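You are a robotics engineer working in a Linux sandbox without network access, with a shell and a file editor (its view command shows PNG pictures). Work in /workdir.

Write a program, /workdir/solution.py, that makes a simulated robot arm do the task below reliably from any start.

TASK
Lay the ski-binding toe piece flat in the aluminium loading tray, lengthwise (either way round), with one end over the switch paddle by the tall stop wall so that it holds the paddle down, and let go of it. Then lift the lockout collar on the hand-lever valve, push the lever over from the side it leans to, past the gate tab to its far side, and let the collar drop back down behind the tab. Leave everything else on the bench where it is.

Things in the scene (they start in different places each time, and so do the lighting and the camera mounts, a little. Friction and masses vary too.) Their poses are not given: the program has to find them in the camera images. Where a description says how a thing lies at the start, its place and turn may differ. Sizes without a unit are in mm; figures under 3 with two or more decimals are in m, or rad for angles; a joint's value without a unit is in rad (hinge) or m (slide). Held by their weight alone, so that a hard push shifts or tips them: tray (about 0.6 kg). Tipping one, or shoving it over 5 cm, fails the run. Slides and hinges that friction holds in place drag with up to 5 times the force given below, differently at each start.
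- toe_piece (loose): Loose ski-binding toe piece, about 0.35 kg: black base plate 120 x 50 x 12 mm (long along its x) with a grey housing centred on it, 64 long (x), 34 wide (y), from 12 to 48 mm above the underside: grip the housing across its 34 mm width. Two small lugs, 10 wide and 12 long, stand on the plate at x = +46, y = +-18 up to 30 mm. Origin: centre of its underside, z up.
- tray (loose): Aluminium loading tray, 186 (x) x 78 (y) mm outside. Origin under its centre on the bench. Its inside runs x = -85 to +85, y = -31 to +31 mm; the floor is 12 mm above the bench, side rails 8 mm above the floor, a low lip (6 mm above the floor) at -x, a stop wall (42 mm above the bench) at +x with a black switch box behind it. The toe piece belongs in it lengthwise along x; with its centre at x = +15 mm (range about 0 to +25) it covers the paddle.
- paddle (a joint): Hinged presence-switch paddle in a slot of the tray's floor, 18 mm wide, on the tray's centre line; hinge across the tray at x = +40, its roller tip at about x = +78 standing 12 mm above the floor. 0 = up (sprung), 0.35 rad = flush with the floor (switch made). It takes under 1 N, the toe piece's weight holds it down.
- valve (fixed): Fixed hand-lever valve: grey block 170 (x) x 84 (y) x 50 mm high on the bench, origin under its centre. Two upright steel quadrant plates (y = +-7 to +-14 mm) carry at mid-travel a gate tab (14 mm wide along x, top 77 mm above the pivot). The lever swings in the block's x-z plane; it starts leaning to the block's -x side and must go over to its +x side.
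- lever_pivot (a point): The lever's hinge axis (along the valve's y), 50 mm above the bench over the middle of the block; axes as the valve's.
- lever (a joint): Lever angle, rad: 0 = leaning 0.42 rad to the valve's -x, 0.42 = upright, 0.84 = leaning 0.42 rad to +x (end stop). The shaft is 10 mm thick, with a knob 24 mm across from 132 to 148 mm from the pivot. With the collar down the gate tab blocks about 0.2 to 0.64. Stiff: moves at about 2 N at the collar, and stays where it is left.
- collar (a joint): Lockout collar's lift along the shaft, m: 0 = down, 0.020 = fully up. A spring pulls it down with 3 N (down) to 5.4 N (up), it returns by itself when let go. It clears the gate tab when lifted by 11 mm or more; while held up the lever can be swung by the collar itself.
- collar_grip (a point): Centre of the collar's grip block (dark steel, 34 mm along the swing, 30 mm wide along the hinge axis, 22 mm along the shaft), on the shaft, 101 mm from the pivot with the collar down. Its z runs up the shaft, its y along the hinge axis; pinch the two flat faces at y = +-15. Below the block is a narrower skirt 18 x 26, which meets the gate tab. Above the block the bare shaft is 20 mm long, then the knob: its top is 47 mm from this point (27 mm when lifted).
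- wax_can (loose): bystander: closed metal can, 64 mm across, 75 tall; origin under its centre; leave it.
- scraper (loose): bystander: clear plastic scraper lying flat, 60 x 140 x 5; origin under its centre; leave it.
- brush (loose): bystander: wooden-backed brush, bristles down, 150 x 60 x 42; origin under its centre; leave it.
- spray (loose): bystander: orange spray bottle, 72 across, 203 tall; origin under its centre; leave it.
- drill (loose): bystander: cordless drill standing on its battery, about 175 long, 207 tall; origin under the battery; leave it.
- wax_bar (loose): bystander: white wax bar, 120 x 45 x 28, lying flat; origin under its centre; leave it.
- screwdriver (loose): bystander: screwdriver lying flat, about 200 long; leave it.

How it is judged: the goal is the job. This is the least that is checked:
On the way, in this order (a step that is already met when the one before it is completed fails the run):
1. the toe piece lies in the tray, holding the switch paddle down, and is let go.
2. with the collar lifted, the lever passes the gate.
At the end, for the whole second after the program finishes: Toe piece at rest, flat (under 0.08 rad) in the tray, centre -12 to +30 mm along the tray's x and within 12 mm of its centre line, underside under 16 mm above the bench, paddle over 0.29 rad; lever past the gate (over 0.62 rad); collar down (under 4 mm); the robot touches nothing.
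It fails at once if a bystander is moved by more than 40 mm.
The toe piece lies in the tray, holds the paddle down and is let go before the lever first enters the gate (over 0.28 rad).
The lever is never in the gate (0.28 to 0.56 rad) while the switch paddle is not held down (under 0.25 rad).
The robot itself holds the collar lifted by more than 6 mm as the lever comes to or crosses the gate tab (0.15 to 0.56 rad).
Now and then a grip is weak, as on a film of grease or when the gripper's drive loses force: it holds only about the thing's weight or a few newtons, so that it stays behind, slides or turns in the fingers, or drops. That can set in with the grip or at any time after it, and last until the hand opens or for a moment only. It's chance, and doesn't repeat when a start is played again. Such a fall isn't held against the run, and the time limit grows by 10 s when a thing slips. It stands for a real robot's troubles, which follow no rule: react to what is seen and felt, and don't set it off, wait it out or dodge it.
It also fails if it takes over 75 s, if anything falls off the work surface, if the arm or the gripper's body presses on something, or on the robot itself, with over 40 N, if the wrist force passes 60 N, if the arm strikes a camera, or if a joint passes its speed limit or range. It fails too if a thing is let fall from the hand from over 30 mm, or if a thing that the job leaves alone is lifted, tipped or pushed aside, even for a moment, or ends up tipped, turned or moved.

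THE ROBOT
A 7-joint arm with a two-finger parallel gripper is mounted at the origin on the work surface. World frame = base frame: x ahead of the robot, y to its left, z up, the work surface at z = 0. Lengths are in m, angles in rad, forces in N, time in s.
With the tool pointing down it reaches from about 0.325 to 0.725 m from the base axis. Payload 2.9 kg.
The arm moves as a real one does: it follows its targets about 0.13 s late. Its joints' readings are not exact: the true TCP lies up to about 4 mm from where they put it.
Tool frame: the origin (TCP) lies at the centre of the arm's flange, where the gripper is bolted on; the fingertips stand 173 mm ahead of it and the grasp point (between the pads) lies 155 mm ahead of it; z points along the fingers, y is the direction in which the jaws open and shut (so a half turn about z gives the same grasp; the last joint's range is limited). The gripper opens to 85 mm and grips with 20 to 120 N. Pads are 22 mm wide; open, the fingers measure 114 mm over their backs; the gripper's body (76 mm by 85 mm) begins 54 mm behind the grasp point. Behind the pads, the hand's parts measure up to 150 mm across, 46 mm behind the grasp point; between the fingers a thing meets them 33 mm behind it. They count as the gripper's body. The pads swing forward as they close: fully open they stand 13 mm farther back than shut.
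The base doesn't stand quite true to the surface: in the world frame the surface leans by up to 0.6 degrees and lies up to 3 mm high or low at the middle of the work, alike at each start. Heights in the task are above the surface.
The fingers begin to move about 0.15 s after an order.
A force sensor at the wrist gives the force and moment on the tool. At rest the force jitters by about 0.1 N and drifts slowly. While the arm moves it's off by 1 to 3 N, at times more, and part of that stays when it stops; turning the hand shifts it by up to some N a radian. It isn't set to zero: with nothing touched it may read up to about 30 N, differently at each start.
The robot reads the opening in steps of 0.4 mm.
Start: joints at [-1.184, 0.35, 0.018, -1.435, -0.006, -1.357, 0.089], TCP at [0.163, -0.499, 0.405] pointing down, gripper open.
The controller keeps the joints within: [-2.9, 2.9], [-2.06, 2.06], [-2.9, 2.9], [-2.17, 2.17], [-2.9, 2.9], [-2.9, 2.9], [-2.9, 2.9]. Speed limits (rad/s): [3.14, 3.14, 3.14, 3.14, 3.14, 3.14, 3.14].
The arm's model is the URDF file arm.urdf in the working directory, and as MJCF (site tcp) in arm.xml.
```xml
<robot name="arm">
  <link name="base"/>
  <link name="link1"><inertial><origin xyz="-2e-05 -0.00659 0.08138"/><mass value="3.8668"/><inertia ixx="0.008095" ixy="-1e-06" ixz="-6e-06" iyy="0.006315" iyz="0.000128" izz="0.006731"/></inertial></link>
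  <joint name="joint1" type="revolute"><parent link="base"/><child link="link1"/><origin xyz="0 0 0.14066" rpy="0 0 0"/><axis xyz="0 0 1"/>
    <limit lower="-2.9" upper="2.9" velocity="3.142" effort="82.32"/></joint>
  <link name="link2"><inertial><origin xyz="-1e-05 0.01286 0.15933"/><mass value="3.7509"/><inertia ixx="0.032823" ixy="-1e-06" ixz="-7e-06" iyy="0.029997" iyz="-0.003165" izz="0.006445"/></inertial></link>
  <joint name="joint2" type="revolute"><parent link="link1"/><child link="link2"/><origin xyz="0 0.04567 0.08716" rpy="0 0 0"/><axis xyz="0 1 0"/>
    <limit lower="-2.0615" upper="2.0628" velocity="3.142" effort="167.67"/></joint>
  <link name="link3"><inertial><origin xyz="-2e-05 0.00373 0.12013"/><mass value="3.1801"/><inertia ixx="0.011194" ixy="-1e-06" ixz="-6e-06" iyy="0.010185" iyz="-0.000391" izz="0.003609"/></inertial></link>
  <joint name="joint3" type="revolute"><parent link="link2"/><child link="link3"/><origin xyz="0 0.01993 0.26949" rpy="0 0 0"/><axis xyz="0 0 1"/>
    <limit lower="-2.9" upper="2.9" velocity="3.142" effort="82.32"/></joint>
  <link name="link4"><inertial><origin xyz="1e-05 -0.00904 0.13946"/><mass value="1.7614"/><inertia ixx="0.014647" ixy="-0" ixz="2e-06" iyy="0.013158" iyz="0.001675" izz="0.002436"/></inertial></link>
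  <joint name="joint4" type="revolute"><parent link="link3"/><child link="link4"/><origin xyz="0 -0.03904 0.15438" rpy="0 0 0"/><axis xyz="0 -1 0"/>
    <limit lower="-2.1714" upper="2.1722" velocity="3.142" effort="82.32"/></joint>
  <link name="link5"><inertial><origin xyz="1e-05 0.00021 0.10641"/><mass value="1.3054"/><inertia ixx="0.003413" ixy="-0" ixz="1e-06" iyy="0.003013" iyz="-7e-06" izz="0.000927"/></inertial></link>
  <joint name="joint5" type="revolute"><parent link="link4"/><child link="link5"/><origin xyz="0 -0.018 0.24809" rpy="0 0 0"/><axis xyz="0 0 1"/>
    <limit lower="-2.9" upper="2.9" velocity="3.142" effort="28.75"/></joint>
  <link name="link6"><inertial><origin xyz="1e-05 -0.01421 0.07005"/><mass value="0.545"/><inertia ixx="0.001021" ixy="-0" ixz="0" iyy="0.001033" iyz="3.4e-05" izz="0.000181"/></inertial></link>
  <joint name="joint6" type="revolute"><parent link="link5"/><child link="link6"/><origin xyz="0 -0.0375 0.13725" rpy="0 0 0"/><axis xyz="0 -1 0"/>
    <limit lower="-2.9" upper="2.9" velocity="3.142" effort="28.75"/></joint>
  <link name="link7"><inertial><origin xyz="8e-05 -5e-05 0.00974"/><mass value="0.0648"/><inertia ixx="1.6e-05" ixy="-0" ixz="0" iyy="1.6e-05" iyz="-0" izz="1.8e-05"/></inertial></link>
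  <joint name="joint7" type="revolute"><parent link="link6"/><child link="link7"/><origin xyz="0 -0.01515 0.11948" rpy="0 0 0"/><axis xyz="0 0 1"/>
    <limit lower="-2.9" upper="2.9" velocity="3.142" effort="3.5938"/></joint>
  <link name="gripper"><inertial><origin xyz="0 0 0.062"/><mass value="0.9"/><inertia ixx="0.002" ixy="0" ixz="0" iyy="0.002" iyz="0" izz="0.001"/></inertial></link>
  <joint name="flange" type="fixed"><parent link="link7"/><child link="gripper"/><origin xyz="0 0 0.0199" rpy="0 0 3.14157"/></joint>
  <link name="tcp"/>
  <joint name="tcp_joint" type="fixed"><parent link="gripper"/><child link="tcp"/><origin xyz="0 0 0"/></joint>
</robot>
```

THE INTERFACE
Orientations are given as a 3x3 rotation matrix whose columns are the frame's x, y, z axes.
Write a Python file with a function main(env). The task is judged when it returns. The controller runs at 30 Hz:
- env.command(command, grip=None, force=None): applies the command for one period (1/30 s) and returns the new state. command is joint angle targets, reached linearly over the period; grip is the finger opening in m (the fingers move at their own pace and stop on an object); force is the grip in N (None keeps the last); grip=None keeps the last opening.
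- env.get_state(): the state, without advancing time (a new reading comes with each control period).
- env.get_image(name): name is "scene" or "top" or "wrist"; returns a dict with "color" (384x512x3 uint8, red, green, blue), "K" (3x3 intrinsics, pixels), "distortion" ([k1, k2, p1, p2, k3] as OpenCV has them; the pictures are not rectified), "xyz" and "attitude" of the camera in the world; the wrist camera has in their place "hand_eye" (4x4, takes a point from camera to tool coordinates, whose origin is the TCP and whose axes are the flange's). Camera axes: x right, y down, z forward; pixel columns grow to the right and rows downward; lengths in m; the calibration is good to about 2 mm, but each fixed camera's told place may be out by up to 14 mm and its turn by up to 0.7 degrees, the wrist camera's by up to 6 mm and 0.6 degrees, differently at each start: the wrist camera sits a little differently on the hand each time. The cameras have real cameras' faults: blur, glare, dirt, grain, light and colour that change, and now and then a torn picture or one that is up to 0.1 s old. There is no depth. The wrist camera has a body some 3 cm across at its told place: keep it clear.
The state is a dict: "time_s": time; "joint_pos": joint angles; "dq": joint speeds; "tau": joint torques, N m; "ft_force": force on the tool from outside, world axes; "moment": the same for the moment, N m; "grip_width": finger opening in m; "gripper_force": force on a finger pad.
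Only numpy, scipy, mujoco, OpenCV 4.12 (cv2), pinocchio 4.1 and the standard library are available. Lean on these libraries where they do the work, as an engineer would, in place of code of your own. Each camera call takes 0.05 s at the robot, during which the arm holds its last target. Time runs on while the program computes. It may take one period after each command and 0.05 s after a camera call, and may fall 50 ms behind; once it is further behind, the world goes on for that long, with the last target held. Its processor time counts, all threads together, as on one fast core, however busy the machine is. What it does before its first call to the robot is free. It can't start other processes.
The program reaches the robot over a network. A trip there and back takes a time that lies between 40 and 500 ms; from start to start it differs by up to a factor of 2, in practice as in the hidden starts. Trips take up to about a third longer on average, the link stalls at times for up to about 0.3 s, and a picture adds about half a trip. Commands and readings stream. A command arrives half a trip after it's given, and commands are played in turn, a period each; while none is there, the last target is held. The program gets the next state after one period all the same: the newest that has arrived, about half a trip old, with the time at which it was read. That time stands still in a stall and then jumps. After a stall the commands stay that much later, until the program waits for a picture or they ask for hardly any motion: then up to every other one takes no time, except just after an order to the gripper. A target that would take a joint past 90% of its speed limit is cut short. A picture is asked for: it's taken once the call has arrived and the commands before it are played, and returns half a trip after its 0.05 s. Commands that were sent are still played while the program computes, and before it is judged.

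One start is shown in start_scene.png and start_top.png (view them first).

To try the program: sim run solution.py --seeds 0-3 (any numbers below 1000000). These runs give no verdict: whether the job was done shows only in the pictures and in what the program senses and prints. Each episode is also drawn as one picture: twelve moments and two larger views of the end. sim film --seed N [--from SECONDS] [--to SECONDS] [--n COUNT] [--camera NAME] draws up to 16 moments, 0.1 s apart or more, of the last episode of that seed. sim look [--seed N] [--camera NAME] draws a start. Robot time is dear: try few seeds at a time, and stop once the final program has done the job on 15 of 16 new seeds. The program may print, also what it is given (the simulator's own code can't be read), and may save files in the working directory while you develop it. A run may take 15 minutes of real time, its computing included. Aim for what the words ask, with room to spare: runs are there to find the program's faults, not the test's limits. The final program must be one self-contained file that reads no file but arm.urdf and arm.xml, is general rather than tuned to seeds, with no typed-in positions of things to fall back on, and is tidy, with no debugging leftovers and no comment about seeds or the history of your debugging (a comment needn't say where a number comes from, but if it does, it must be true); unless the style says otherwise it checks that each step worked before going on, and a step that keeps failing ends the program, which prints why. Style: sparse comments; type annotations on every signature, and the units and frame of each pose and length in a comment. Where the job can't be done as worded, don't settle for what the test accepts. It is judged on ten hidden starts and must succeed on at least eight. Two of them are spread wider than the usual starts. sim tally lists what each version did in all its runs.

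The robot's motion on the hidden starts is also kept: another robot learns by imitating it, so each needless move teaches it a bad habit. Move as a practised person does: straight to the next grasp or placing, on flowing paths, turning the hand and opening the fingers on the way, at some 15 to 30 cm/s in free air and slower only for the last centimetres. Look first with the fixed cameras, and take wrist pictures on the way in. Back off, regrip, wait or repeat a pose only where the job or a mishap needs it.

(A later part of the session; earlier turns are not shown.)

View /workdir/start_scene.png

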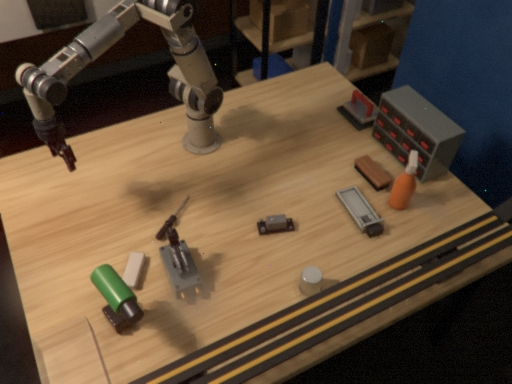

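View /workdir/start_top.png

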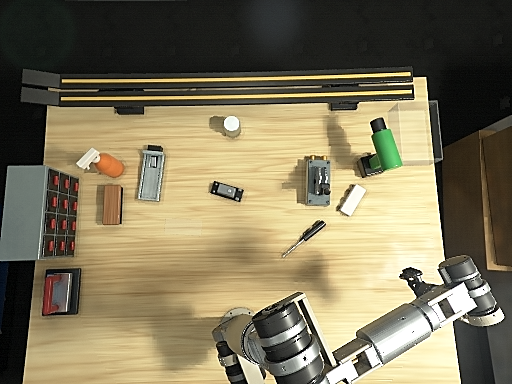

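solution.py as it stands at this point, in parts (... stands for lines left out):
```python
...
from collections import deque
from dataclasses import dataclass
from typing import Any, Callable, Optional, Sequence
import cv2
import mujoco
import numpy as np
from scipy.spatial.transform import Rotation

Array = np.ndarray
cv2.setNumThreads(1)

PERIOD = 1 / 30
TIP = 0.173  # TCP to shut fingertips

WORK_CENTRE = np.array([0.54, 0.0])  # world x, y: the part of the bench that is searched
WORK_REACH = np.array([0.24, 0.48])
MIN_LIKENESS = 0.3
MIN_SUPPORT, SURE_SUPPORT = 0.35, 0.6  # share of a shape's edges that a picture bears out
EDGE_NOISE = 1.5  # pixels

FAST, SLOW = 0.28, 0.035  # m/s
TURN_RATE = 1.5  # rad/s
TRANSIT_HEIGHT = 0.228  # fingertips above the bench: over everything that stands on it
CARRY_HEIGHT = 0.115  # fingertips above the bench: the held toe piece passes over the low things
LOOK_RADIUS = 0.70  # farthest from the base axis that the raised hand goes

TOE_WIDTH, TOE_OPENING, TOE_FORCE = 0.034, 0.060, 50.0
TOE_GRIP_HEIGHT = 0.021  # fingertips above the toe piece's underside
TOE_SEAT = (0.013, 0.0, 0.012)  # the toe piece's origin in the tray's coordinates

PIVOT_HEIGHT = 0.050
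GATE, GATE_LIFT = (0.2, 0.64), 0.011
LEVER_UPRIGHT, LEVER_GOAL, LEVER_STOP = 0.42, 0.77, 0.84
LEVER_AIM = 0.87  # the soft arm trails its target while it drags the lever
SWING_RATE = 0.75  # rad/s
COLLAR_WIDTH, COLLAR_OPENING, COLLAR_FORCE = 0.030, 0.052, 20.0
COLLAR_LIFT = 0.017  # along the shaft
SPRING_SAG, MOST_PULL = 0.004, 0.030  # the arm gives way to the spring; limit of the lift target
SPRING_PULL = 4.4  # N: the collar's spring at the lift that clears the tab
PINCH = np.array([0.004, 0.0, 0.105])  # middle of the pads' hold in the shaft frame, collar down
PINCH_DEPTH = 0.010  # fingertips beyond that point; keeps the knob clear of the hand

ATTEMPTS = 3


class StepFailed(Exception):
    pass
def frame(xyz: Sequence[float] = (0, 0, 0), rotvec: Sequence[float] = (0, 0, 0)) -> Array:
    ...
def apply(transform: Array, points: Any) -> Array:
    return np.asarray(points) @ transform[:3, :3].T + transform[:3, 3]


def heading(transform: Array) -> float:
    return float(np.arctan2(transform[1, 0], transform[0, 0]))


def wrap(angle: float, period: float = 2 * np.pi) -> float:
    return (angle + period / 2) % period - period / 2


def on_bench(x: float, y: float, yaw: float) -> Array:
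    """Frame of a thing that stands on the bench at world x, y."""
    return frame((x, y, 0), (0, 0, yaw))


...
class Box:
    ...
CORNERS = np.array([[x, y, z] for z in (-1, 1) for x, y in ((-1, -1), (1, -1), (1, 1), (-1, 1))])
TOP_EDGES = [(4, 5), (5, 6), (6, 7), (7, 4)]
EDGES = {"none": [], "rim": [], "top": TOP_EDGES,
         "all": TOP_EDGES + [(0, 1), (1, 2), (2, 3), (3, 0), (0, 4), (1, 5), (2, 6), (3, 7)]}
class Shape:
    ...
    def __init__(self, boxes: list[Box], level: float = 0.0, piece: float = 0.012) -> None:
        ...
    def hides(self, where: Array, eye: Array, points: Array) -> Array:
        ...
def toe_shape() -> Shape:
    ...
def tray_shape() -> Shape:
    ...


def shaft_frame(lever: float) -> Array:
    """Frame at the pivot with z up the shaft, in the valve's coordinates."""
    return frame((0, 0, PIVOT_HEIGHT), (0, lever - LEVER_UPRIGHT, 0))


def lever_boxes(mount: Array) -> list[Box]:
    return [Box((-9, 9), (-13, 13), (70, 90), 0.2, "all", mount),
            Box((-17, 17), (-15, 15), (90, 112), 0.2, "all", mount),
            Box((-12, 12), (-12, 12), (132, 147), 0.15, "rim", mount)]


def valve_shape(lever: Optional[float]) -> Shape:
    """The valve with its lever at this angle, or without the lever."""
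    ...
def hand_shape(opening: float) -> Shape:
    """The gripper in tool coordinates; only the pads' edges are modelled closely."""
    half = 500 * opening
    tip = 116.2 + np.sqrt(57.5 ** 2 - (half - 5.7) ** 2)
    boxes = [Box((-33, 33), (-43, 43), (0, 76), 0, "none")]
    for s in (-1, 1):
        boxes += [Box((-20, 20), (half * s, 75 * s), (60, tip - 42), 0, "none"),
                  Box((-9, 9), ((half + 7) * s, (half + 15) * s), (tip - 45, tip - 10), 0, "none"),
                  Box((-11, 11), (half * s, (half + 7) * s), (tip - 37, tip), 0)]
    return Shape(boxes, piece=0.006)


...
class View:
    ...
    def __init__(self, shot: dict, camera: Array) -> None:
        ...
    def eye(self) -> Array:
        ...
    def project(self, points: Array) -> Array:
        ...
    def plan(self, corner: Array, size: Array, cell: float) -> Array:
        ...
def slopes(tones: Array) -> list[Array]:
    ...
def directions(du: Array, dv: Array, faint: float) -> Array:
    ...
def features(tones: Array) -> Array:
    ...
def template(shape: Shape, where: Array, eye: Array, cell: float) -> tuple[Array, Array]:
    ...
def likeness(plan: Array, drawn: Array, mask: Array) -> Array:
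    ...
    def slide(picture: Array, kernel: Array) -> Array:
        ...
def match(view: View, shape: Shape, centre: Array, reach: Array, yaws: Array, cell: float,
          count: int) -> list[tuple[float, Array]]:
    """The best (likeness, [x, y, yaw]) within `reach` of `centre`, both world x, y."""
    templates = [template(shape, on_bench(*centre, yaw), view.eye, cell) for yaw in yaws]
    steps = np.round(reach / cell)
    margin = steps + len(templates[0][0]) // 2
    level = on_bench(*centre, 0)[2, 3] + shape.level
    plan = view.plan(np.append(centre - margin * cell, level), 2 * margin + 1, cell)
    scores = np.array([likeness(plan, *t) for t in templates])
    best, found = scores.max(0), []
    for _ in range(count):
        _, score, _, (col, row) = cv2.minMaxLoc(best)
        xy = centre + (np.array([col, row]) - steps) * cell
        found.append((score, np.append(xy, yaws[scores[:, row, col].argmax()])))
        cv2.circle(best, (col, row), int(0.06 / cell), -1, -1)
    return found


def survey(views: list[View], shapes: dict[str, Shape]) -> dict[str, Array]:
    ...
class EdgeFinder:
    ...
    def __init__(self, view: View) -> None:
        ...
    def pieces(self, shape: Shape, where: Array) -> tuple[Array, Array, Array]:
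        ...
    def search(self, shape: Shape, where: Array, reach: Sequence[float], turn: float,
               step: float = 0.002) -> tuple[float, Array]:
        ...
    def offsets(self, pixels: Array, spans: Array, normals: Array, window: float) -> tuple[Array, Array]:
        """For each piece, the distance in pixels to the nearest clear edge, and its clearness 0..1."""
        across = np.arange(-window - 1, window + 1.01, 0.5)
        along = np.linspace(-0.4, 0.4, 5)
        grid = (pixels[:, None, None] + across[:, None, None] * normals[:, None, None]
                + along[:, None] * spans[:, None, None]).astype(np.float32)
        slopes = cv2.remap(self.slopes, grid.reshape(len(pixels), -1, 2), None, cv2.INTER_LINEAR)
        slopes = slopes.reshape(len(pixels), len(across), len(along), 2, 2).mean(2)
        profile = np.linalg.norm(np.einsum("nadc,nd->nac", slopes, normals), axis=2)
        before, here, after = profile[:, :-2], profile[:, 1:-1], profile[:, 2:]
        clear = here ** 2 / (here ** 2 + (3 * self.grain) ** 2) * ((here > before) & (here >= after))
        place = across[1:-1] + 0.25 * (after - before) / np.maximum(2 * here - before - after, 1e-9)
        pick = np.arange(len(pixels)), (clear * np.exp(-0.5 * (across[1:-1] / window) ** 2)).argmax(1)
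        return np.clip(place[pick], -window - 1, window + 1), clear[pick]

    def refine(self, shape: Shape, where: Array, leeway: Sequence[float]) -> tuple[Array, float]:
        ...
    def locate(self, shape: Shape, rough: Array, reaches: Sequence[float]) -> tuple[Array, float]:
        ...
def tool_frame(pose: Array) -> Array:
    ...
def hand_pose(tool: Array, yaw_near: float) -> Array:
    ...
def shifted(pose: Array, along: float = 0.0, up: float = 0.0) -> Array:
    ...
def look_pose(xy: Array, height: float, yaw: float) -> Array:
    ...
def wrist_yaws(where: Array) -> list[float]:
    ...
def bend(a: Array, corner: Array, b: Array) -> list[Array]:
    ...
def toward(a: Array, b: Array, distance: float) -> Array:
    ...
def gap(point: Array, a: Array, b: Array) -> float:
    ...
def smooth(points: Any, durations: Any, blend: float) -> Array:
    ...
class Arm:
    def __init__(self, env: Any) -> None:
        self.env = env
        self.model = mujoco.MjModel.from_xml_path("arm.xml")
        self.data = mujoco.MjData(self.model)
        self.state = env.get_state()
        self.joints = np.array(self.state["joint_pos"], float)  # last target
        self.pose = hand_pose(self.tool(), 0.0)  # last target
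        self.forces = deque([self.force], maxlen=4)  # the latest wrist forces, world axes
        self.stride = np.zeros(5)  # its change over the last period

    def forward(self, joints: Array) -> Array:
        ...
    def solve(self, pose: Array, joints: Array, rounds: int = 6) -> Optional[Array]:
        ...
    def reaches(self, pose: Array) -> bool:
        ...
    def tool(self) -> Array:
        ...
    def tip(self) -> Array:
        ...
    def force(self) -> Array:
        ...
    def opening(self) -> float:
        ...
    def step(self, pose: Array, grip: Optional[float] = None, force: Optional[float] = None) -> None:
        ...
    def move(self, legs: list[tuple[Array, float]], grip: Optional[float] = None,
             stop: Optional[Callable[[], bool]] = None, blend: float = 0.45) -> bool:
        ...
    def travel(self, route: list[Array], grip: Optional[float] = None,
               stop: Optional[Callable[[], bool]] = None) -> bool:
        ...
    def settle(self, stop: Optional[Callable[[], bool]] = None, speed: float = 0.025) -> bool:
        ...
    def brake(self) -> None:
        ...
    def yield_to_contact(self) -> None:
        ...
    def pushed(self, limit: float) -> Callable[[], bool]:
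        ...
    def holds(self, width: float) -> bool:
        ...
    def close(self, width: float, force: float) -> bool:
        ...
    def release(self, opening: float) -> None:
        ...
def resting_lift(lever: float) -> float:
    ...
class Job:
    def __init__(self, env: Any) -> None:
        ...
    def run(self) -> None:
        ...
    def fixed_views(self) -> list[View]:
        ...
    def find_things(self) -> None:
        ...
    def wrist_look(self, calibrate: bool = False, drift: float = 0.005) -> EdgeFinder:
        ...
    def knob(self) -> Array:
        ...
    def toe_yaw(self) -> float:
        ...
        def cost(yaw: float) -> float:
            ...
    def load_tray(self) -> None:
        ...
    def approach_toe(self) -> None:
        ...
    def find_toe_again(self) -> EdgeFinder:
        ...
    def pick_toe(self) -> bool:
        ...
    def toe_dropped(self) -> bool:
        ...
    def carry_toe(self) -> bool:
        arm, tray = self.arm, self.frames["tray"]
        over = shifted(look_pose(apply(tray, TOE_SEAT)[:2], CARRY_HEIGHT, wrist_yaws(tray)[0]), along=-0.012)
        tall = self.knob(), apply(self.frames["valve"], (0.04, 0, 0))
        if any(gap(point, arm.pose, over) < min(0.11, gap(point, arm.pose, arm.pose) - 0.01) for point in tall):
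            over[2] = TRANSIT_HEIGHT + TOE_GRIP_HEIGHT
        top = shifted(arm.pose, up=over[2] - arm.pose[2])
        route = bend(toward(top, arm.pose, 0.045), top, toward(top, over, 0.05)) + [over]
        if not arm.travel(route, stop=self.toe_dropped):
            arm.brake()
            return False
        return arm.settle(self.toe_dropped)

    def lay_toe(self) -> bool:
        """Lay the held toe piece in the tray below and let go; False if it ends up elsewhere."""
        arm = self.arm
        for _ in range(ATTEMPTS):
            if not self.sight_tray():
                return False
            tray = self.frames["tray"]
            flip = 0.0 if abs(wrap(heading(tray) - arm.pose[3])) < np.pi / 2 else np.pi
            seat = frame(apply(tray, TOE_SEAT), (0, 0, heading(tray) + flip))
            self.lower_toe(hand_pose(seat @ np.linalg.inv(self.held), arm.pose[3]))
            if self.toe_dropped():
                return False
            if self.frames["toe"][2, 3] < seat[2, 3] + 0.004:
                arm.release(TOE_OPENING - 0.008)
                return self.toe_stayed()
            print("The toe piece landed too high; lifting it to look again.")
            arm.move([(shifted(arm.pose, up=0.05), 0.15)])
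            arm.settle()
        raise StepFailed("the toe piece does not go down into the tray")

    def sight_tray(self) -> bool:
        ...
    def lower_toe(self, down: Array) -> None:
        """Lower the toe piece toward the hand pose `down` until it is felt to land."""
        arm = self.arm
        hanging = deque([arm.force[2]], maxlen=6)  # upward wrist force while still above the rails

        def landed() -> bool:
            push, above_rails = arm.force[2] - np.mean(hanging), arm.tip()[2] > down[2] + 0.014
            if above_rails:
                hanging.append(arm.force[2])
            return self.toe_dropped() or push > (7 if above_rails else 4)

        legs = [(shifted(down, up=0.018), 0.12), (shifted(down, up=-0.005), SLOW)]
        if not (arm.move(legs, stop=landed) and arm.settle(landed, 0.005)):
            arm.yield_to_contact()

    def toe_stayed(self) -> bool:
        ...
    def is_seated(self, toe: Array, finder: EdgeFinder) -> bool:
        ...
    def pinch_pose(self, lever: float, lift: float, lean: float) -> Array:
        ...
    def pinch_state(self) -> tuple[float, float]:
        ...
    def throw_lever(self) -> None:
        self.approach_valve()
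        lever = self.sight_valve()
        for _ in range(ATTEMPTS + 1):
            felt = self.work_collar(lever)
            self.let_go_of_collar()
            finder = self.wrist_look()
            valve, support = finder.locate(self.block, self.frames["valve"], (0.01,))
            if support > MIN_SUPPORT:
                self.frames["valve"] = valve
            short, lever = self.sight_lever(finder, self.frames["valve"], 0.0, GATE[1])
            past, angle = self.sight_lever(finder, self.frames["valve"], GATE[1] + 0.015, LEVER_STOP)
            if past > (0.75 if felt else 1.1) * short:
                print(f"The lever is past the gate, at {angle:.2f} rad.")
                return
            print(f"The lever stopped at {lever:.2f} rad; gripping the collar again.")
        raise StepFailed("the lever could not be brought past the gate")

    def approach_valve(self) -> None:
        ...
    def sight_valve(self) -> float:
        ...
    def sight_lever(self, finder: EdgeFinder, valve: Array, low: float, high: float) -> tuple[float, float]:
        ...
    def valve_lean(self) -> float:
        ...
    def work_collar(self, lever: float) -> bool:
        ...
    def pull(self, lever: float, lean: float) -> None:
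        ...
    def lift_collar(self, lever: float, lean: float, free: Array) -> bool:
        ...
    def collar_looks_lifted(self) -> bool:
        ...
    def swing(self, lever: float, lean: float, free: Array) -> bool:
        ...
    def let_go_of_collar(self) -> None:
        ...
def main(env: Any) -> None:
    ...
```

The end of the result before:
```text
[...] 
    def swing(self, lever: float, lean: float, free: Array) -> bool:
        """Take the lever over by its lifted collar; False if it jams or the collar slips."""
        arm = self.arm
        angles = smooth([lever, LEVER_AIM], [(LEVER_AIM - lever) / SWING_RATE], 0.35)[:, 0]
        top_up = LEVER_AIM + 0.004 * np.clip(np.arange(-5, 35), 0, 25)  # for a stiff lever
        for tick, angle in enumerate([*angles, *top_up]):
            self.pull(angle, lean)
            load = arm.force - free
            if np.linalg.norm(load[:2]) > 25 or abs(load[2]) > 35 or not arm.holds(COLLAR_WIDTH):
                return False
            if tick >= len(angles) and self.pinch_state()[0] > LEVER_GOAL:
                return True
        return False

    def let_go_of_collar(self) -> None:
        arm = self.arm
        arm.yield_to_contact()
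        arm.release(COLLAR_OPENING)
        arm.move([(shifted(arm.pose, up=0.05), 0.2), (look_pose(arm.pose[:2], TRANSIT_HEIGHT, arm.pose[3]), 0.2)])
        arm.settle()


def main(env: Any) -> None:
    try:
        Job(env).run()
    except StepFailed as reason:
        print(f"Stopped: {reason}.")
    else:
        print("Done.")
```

```bash
cd /workdir; python - <<'E'
s=open('solution.py').read()
def rep(a,b):
    global s
    assert s.count(a)==1,a
    s=s.replace(a,b)
rep('''def wrap(angle: float, period: float = 2 * np.pi) -> float:
    return (angle + period / 2) % period - period / 2''','''def wrap(angle: float) -> float:
    return (angle + np.pi) % (2 * np.pi) - np.pi''')
rep('''    level = on_bench(*centre, 0)[2, 3] + shape.level
    plan = view.plan(np.append(centre - margin * cell, level)''','''    plan = view.plan(np.append(centre - margin * cell, shape.level)''')
rep('''        self.forces = deque([self.force], maxlen=4)  # the latest wrist forces, world axes
        self.stride = np.zeros(5)  # its change over the last period
''','''        self.stride = np.zeros(5)  # its change over the last period
        self.forces = deque([self.force], maxlen=4)  # the latest wrist forces, world axes
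''')
rep("0.0)  # last target\n        self.stride","0.0)  # last target, as a hand pose\n        self.stride")
rep('''        arm = self.arm
        for _ in range(ATTEMPTS):
            if not self.sight_tray():''','''        arm = self.arm
        for allowance in (0.004, 0.004, 0.012):  # above the floor; at last the picture after letting go decides
            if not self.sight_tray():''')
rep("< seat[2, 3] + 0.004:","< seat[2, 3] + allowance:")
rep("LEVER_UPRIGHT, LEVER_GOAL, LEVER_STOP = 0.42, 0.77, 0.84","LEVER_UPRIGHT, LEVER_PAST, LEVER_GOAL, LEVER_STOP = 0.42, 0.69, 0.77, 0.84  # lever angles")
rep("0.0, GATE[1])\n","0.0, LEVER_PAST - 0.015)\n");rep("GATE[1] + 0.015, LEVER_STOP","LEVER_PAST, LEVER_STOP")
rep("            if past > (0.75 if felt else 1.1) * short:\n","            if past > (0.75 if felt else 1.1) * short:  # when the picture is unclear, the feel decides\n")
rep("PERIOD = 1 / 30\nTIP = 0.173  # TCP to shut fingertips","PERIOD = 1 / 30  # s\nTIP = 0.173  # m along the tool's z, from the TCP to the shut fingertips")
rep("# world x, y: the part of the bench that is searched\nWORK_REACH = np.array([0.24, 0.48])","# m, world x, y: middle of the part of the bench that is searched\nWORK_REACH = np.array([0.24, 0.48])  # m, world x, y: half its size")
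rep("# fingertips above the bench: over","# m, world z of the fingertips: over");rep("stands on it","stands on the bench")
rep("# fingertips above the bench: the held","# m, world z of the fingertips: the held")
rep("# farthest from","# m: farthest from")
rep("0.034, 0.060, 50.0","0.034, 0.060, 50.0  # m, m, N");rep("0.030, 0.052, 20.0","0.030, 0.052, 20.0  # m, m, N; light, so the collar can turn in the pads")
rep("# fingertips above the toe","# m: fingertips above the toe");rep("# the toe piece's origin in","# m: the toe piece's origin in")
rep("PIVOT_HEIGHT = 0.050\nGATE, GATE_LIFT = (0.2, 0.64), 0.011","PIVOT_HEIGHT = 0.050  # m, valve z\nGATE, GATE_LIFT = (0.2, 0.64), 0.011  # lever angles that the tab blocks; m of collar lift that clears it")
rep("# along the shaft","# m along the shaft");rep("# the arm gives way to the spring; limit of the lift target","# m along the shaft: how far the arm gives way; limit of the lift target")
rep("# middle of the pads' hold","# m: middle of the pads' hold");rep("# fingertips beyond that point","# m along the tool's z: fingertips beyond that point")
rep('''    half = 500 * opening
    tip = 116.2 + np.sqrt(57.5 ** 2 - (half - 5.7) ** 2)
''','''    half = 500 * opening  # mm
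    tip = 116.2 + np.sqrt(57.5 ** 2 - (half - 5.7) ** 2)  # mm: the pads swing forward as they close
''')
rep('''def lever_boxes(mount: Array) -> list[Box]:
''','''def lever_boxes(mount: Array) -> list[Box]:
    """Skirt, grip block and knob on the shaft frame `mount`, collar down."""
''')
rep('''        slopes = cv2.remap(self.slopes, grid.reshape(len(pixels), -1, 2), None, cv2.INTER_LINEAR)
        slopes = slopes.reshape(len(pixels), len(across), len(along), 2, 2).mean(2)
        profile = np.linalg.norm(np.einsum("nadc,nd->nac", slopes, normals), axis=2)''','''        samples = cv2.remap(self.slopes, grid.reshape(len(pixels), -1, 2), None, cv2.INTER_LINEAR)
        samples = samples.reshape(len(pixels), len(across), len(along), 2, 2).mean(2)
        profile = np.linalg.norm(np.einsum("nadc,nd->nac", samples, normals), axis=2)''')
rep('''        tall = self.knob(), apply(self.frames["valve"], (0.04, 0, 0))
''','''        tall = self.knob(), apply(self.frames["valve"], (0.04, 0, 0))  # world: the two ends of the valve's top
''')
open('solution.py','w').write(s)
E
awk 'length>120{print FILENAME": "FNR}' solution.py; sed -n '/^class Job/,/def find_toe_again/p' solution.py; sim run solution.py --seeds 1000-1003;  sim run solution.py --seeds 1004-1007
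```

```text
class Job:
    def __init__(self, env: Any) -> None:
        self.env = env
        self.shapes = {"toe": toe_shape(), "tray": tray_shape(), "valve": valve_shape(GATE[0] / 2)}
        self.block = valve_shape(None)
        self.collar = Shape(lever_boxes(np.eye(4)), piece=0.006)
        self.grip_block = Shape(lever_boxes(np.eye(4))[:2], piece=0.006)
        self.arm = Arm(env)
        self.frames: dict[str, Array] = {}  # best known frame of each thing
        self.pad_offsets: list[Array] = []  # seen less true place of the pads, tool coordinates
        self.held = np.eye(4)  # the gripped toe piece's frame in tool coordinates
        self.lift_aim = COLLAR_LIFT  # the lift that the arm's target stands for

    def run(self) -> None:
        self.find_things()
        self.load_tray()
        self.throw_lever()

    # ------------------------------------------------------------ looking

    def fixed_views(self) -> list[View]:
        views = []
        for name in ("top", "scene"):
            shot = self.env.get_image(name)
            camera = frame(shot["xyz"])
            camera[:3, :3] = shot["attitude"]
            views.append(View(shot, camera))
        return views

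    def find_things(self) -> None:
        self.wrist_look(calibrate=True)
        for _ in range(ATTEMPTS):
            self.frames = survey(self.fixed_views(), self.shapes)
            if len(self.frames) == len(self.shapes):
                return
        raise StepFailed(f"the fixed cameras do not show: {sorted(self.shapes.keys() - self.frames.keys())}")

    def wrist_look(self, calibrate: bool = False, drift: float = 0.005) -> EdgeFinder:
        """A wrist picture, taken again if the hand moved by more than `drift` meanwhile.

        The camera's told place is corrected by where it sees the finger pads.
        """
        for _ in range(4):
            before = self.arm.tip()
            shot = self.env.get_image("wrist")
            self.arm.state = self.env.get_state()
            if np.linalg.norm(self.arm.tip() - before) < drift:
                break
        told, hand = np.asarray(shot["hand_eye"], float), hand_shape(self.arm.opening)
        finder = EdgeFinder(View(shot, told))
        if calibrate:
            _, pads = finder.search(hand, np.eye(4), (0.008, 0.008, 0.008), 0.0, 0.001)
            pads, support = finder.refine(hand, pads, (0.004, 0.004, 0.004, 1e-4, 1e-4, 1e-4))
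            if support > MIN_SUPPORT:
                self.pad_offsets.append(pads[:3, 3])
        offset = np.median(self.pad_offsets, axis=0) if self.pad_offsets else np.zeros(3)
        tool = self.arm.tool()
        finder.view.camera = tool @ frame(-offset) @ told
        finder.view.blockers = [(hand, tool)]
        return finder

    # ------------------------------------------------------------ toe piece

    def knob(self) -> Array:
        """World position of the lever's knob before the swing."""
        return apply(self.frames["valve"] @ shaft_frame(0.0), (0, 0, 0.14))

    def toe_yaw(self) -> float:
        """The hand yaw for the toe piece that needs least turning and keeps the camera off the lever."""
        toe, tray_yaw = self.frames["toe"], wrist_yaws(self.frames["tray"])[0]

        def cost(yaw: float) -> float:
            camera = toe[:2, 3] + 0.08 * np.array([np.cos(yaw), np.sin(yaw)])
            crowding = max(0.0, 0.09 - np.linalg.norm(camera - self.knob()[:2]))
            return 0.5 * abs(yaw - self.arm.pose[3]) + abs(yaw - tray_yaw) + 200 * crowding

        return min(wrist_yaws(toe), key=cost)

    def load_tray(self) -> None:
        self.approach_toe()
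        for _ in range(ATTEMPTS + 1):
            if self.pick_toe() and self.carry_toe() and self.lay_toe():
                return
            print("The toe piece is not where it should be; looking for it.")
            finder = self.find_toe_again()
            if self.is_seated(self.frames["toe"], finder):
                return
        raise StepFailed("the toe piece could not be laid in the tray")

    def approach_toe(self) -> None:
        arm, rough = self.arm, self.frames["toe"]
        over = look_pose(rough[:2, 3], TRANSIT_HEIGHT, self.toe_yaw())
        dive = toward(over, arm.pose, 0.18)
        if gap(self.knob(), dive, over) > 0.13:
            low = shifted(over, up=-0.09)
            route = bend(dive, toward(over, arm.pose, 0.05), low)
        else:
            route = [over]
        arm.travel(route, TOE_OPENING)
        arm.settle()
        for _ in range(ATTEMPTS):
            toe, support = self.wrist_look(calibrate=True).locate(self.shapes["toe"], rough, (0.04, 0.08))
            if support > MIN_SUPPORT:
                for name in ("tray", "valve"):  # the fixed cameras err much the same for all three
                    self.frames[name][:2, 3] += toe[:2, 3] - rough[:2, 3]
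                self.frames["toe"] = toe
                return
        self.find_toe_again()

    def find_toe_again(self) -> EdgeFinder:
seed 1000: ran (20.87 s, 0.67 s of it while the program computed)
  peaks (forces smoothed over 0.04 s; joint_speed as a share of its limit): {'wrist_N': 16.56, 'joint_speed': 0.49}
  printed:
    The toe piece lies in the tray at x = 14 mm, y = 0 mm.
    The lever is past the gate, at 0.78 rad.
    Done.
seed 1001: ran (21.02 s, 0.77 s of it while the program computed)
  peaks (forces smoothed over 0.04 s; joint_speed as a share of its limit): {'wrist_N': 13.82, 'joint_speed': 0.4}
  printed:
    The toe piece lies in the tray at x = 13 mm, y = -0 mm.
    The lever is past the gate, at 0.82 rad.
    Done.
seed 1002: ran (20.18 s, 0.65 s of it while the program computed)
  peaks (forces smoothed over 0.04 s; joint_speed as a share of its limit): {'wrist_N': 16.11, 'joint_speed': 0.24}
  printed:
    The toe piece lies in the tray at x = 12 mm, y = -0 mm.
    The lever is past the gate, at 0.78 rad.
    Done.
seed 1003: ran (22.05 s, 0.49 s of it while the program computed)
  peaks (forces smoothed over 0.04 s; joint_speed as a share of its limit): {'wrist_N': 12.39, 'joint_speed': 0.38}
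  printed:
    The toe piece lies in the tray at x = 14 mm, y = 2 mm.
    The lever is past the gate, at 0.82 rad.
    Done.
seed 1000 drawn, picture: /workdir/pics/film_21_1000.png
seed 1001 drawn, picture: /workdir/pics/film_21_1001.png
seed 1002 drawn, picture: /workdir/pics/film_21_1002.png
seed 1003 drawn, picture: /workdir/pics/film_21_1003.png
4 run
seed 1004: ran (20.07 s, 0.64 s of it while the program computed)
  peaks (forces smoothed over 0.04 s; joint_speed as a share of its limit): {'wrist_N': 13.08, 'joint_speed': 0.24}
  printed:
    The toe piece lies in the tray at x = 14 mm, y = -0 mm.
    The lever is past the gate, at 0.78 rad.
    Done.
seed 1005: ran (20.72 s, 0.49 s of it while the program computed)
  peaks (forces smoothed over 0.04 s; joint_speed as a share of its limit): {'wrist_N': 21.32, 'joint_speed': 0.36}
  printed:
    The toe piece lies in the tray at x = 14 mm, y = 2 mm.
    The lever is past the gate, at 0.79 rad.
    Done.
seed 1006: ran (26.35 s, 0.88 s of it while the program computed)
  peaks (forces smoothed over 0.04 s; joint_speed as a share of its limit): {'wrist_N': 15.51, 'joint_speed': 0.23}
  printed:
    The toe piece is not where it should be; looking for it.
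    The toe piece lies in the tray at x = 14 mm, y = 0 mm.
    The lever is past the gate, at 0.81 rad.
    Done.
seed 1007: ran (22.0 s, 0.67 s of it while the program computed)
  peaks (forces smoothed over 0.04 s; joint_speed as a share of its limit): {'wrist_N': 13.01, 'joint_speed': 0.48}
  printed:
    The toe piece lies in the tray at x = 13 mm, y = 2 mm.
    The lever is past the gate, at 0.79 rad.
    Done.
seed 1004 drawn, picture: /workdir/pics/film_25_1004.png
seed 1005 drawn, picture: /workdir/pics/film_25_1005.png
seed 1006 drawn, picture: /workdir/pics/film_25_1006.png
seed 1007 drawn, picture: /workdir/pics/film_25_1007.png
4 run
```

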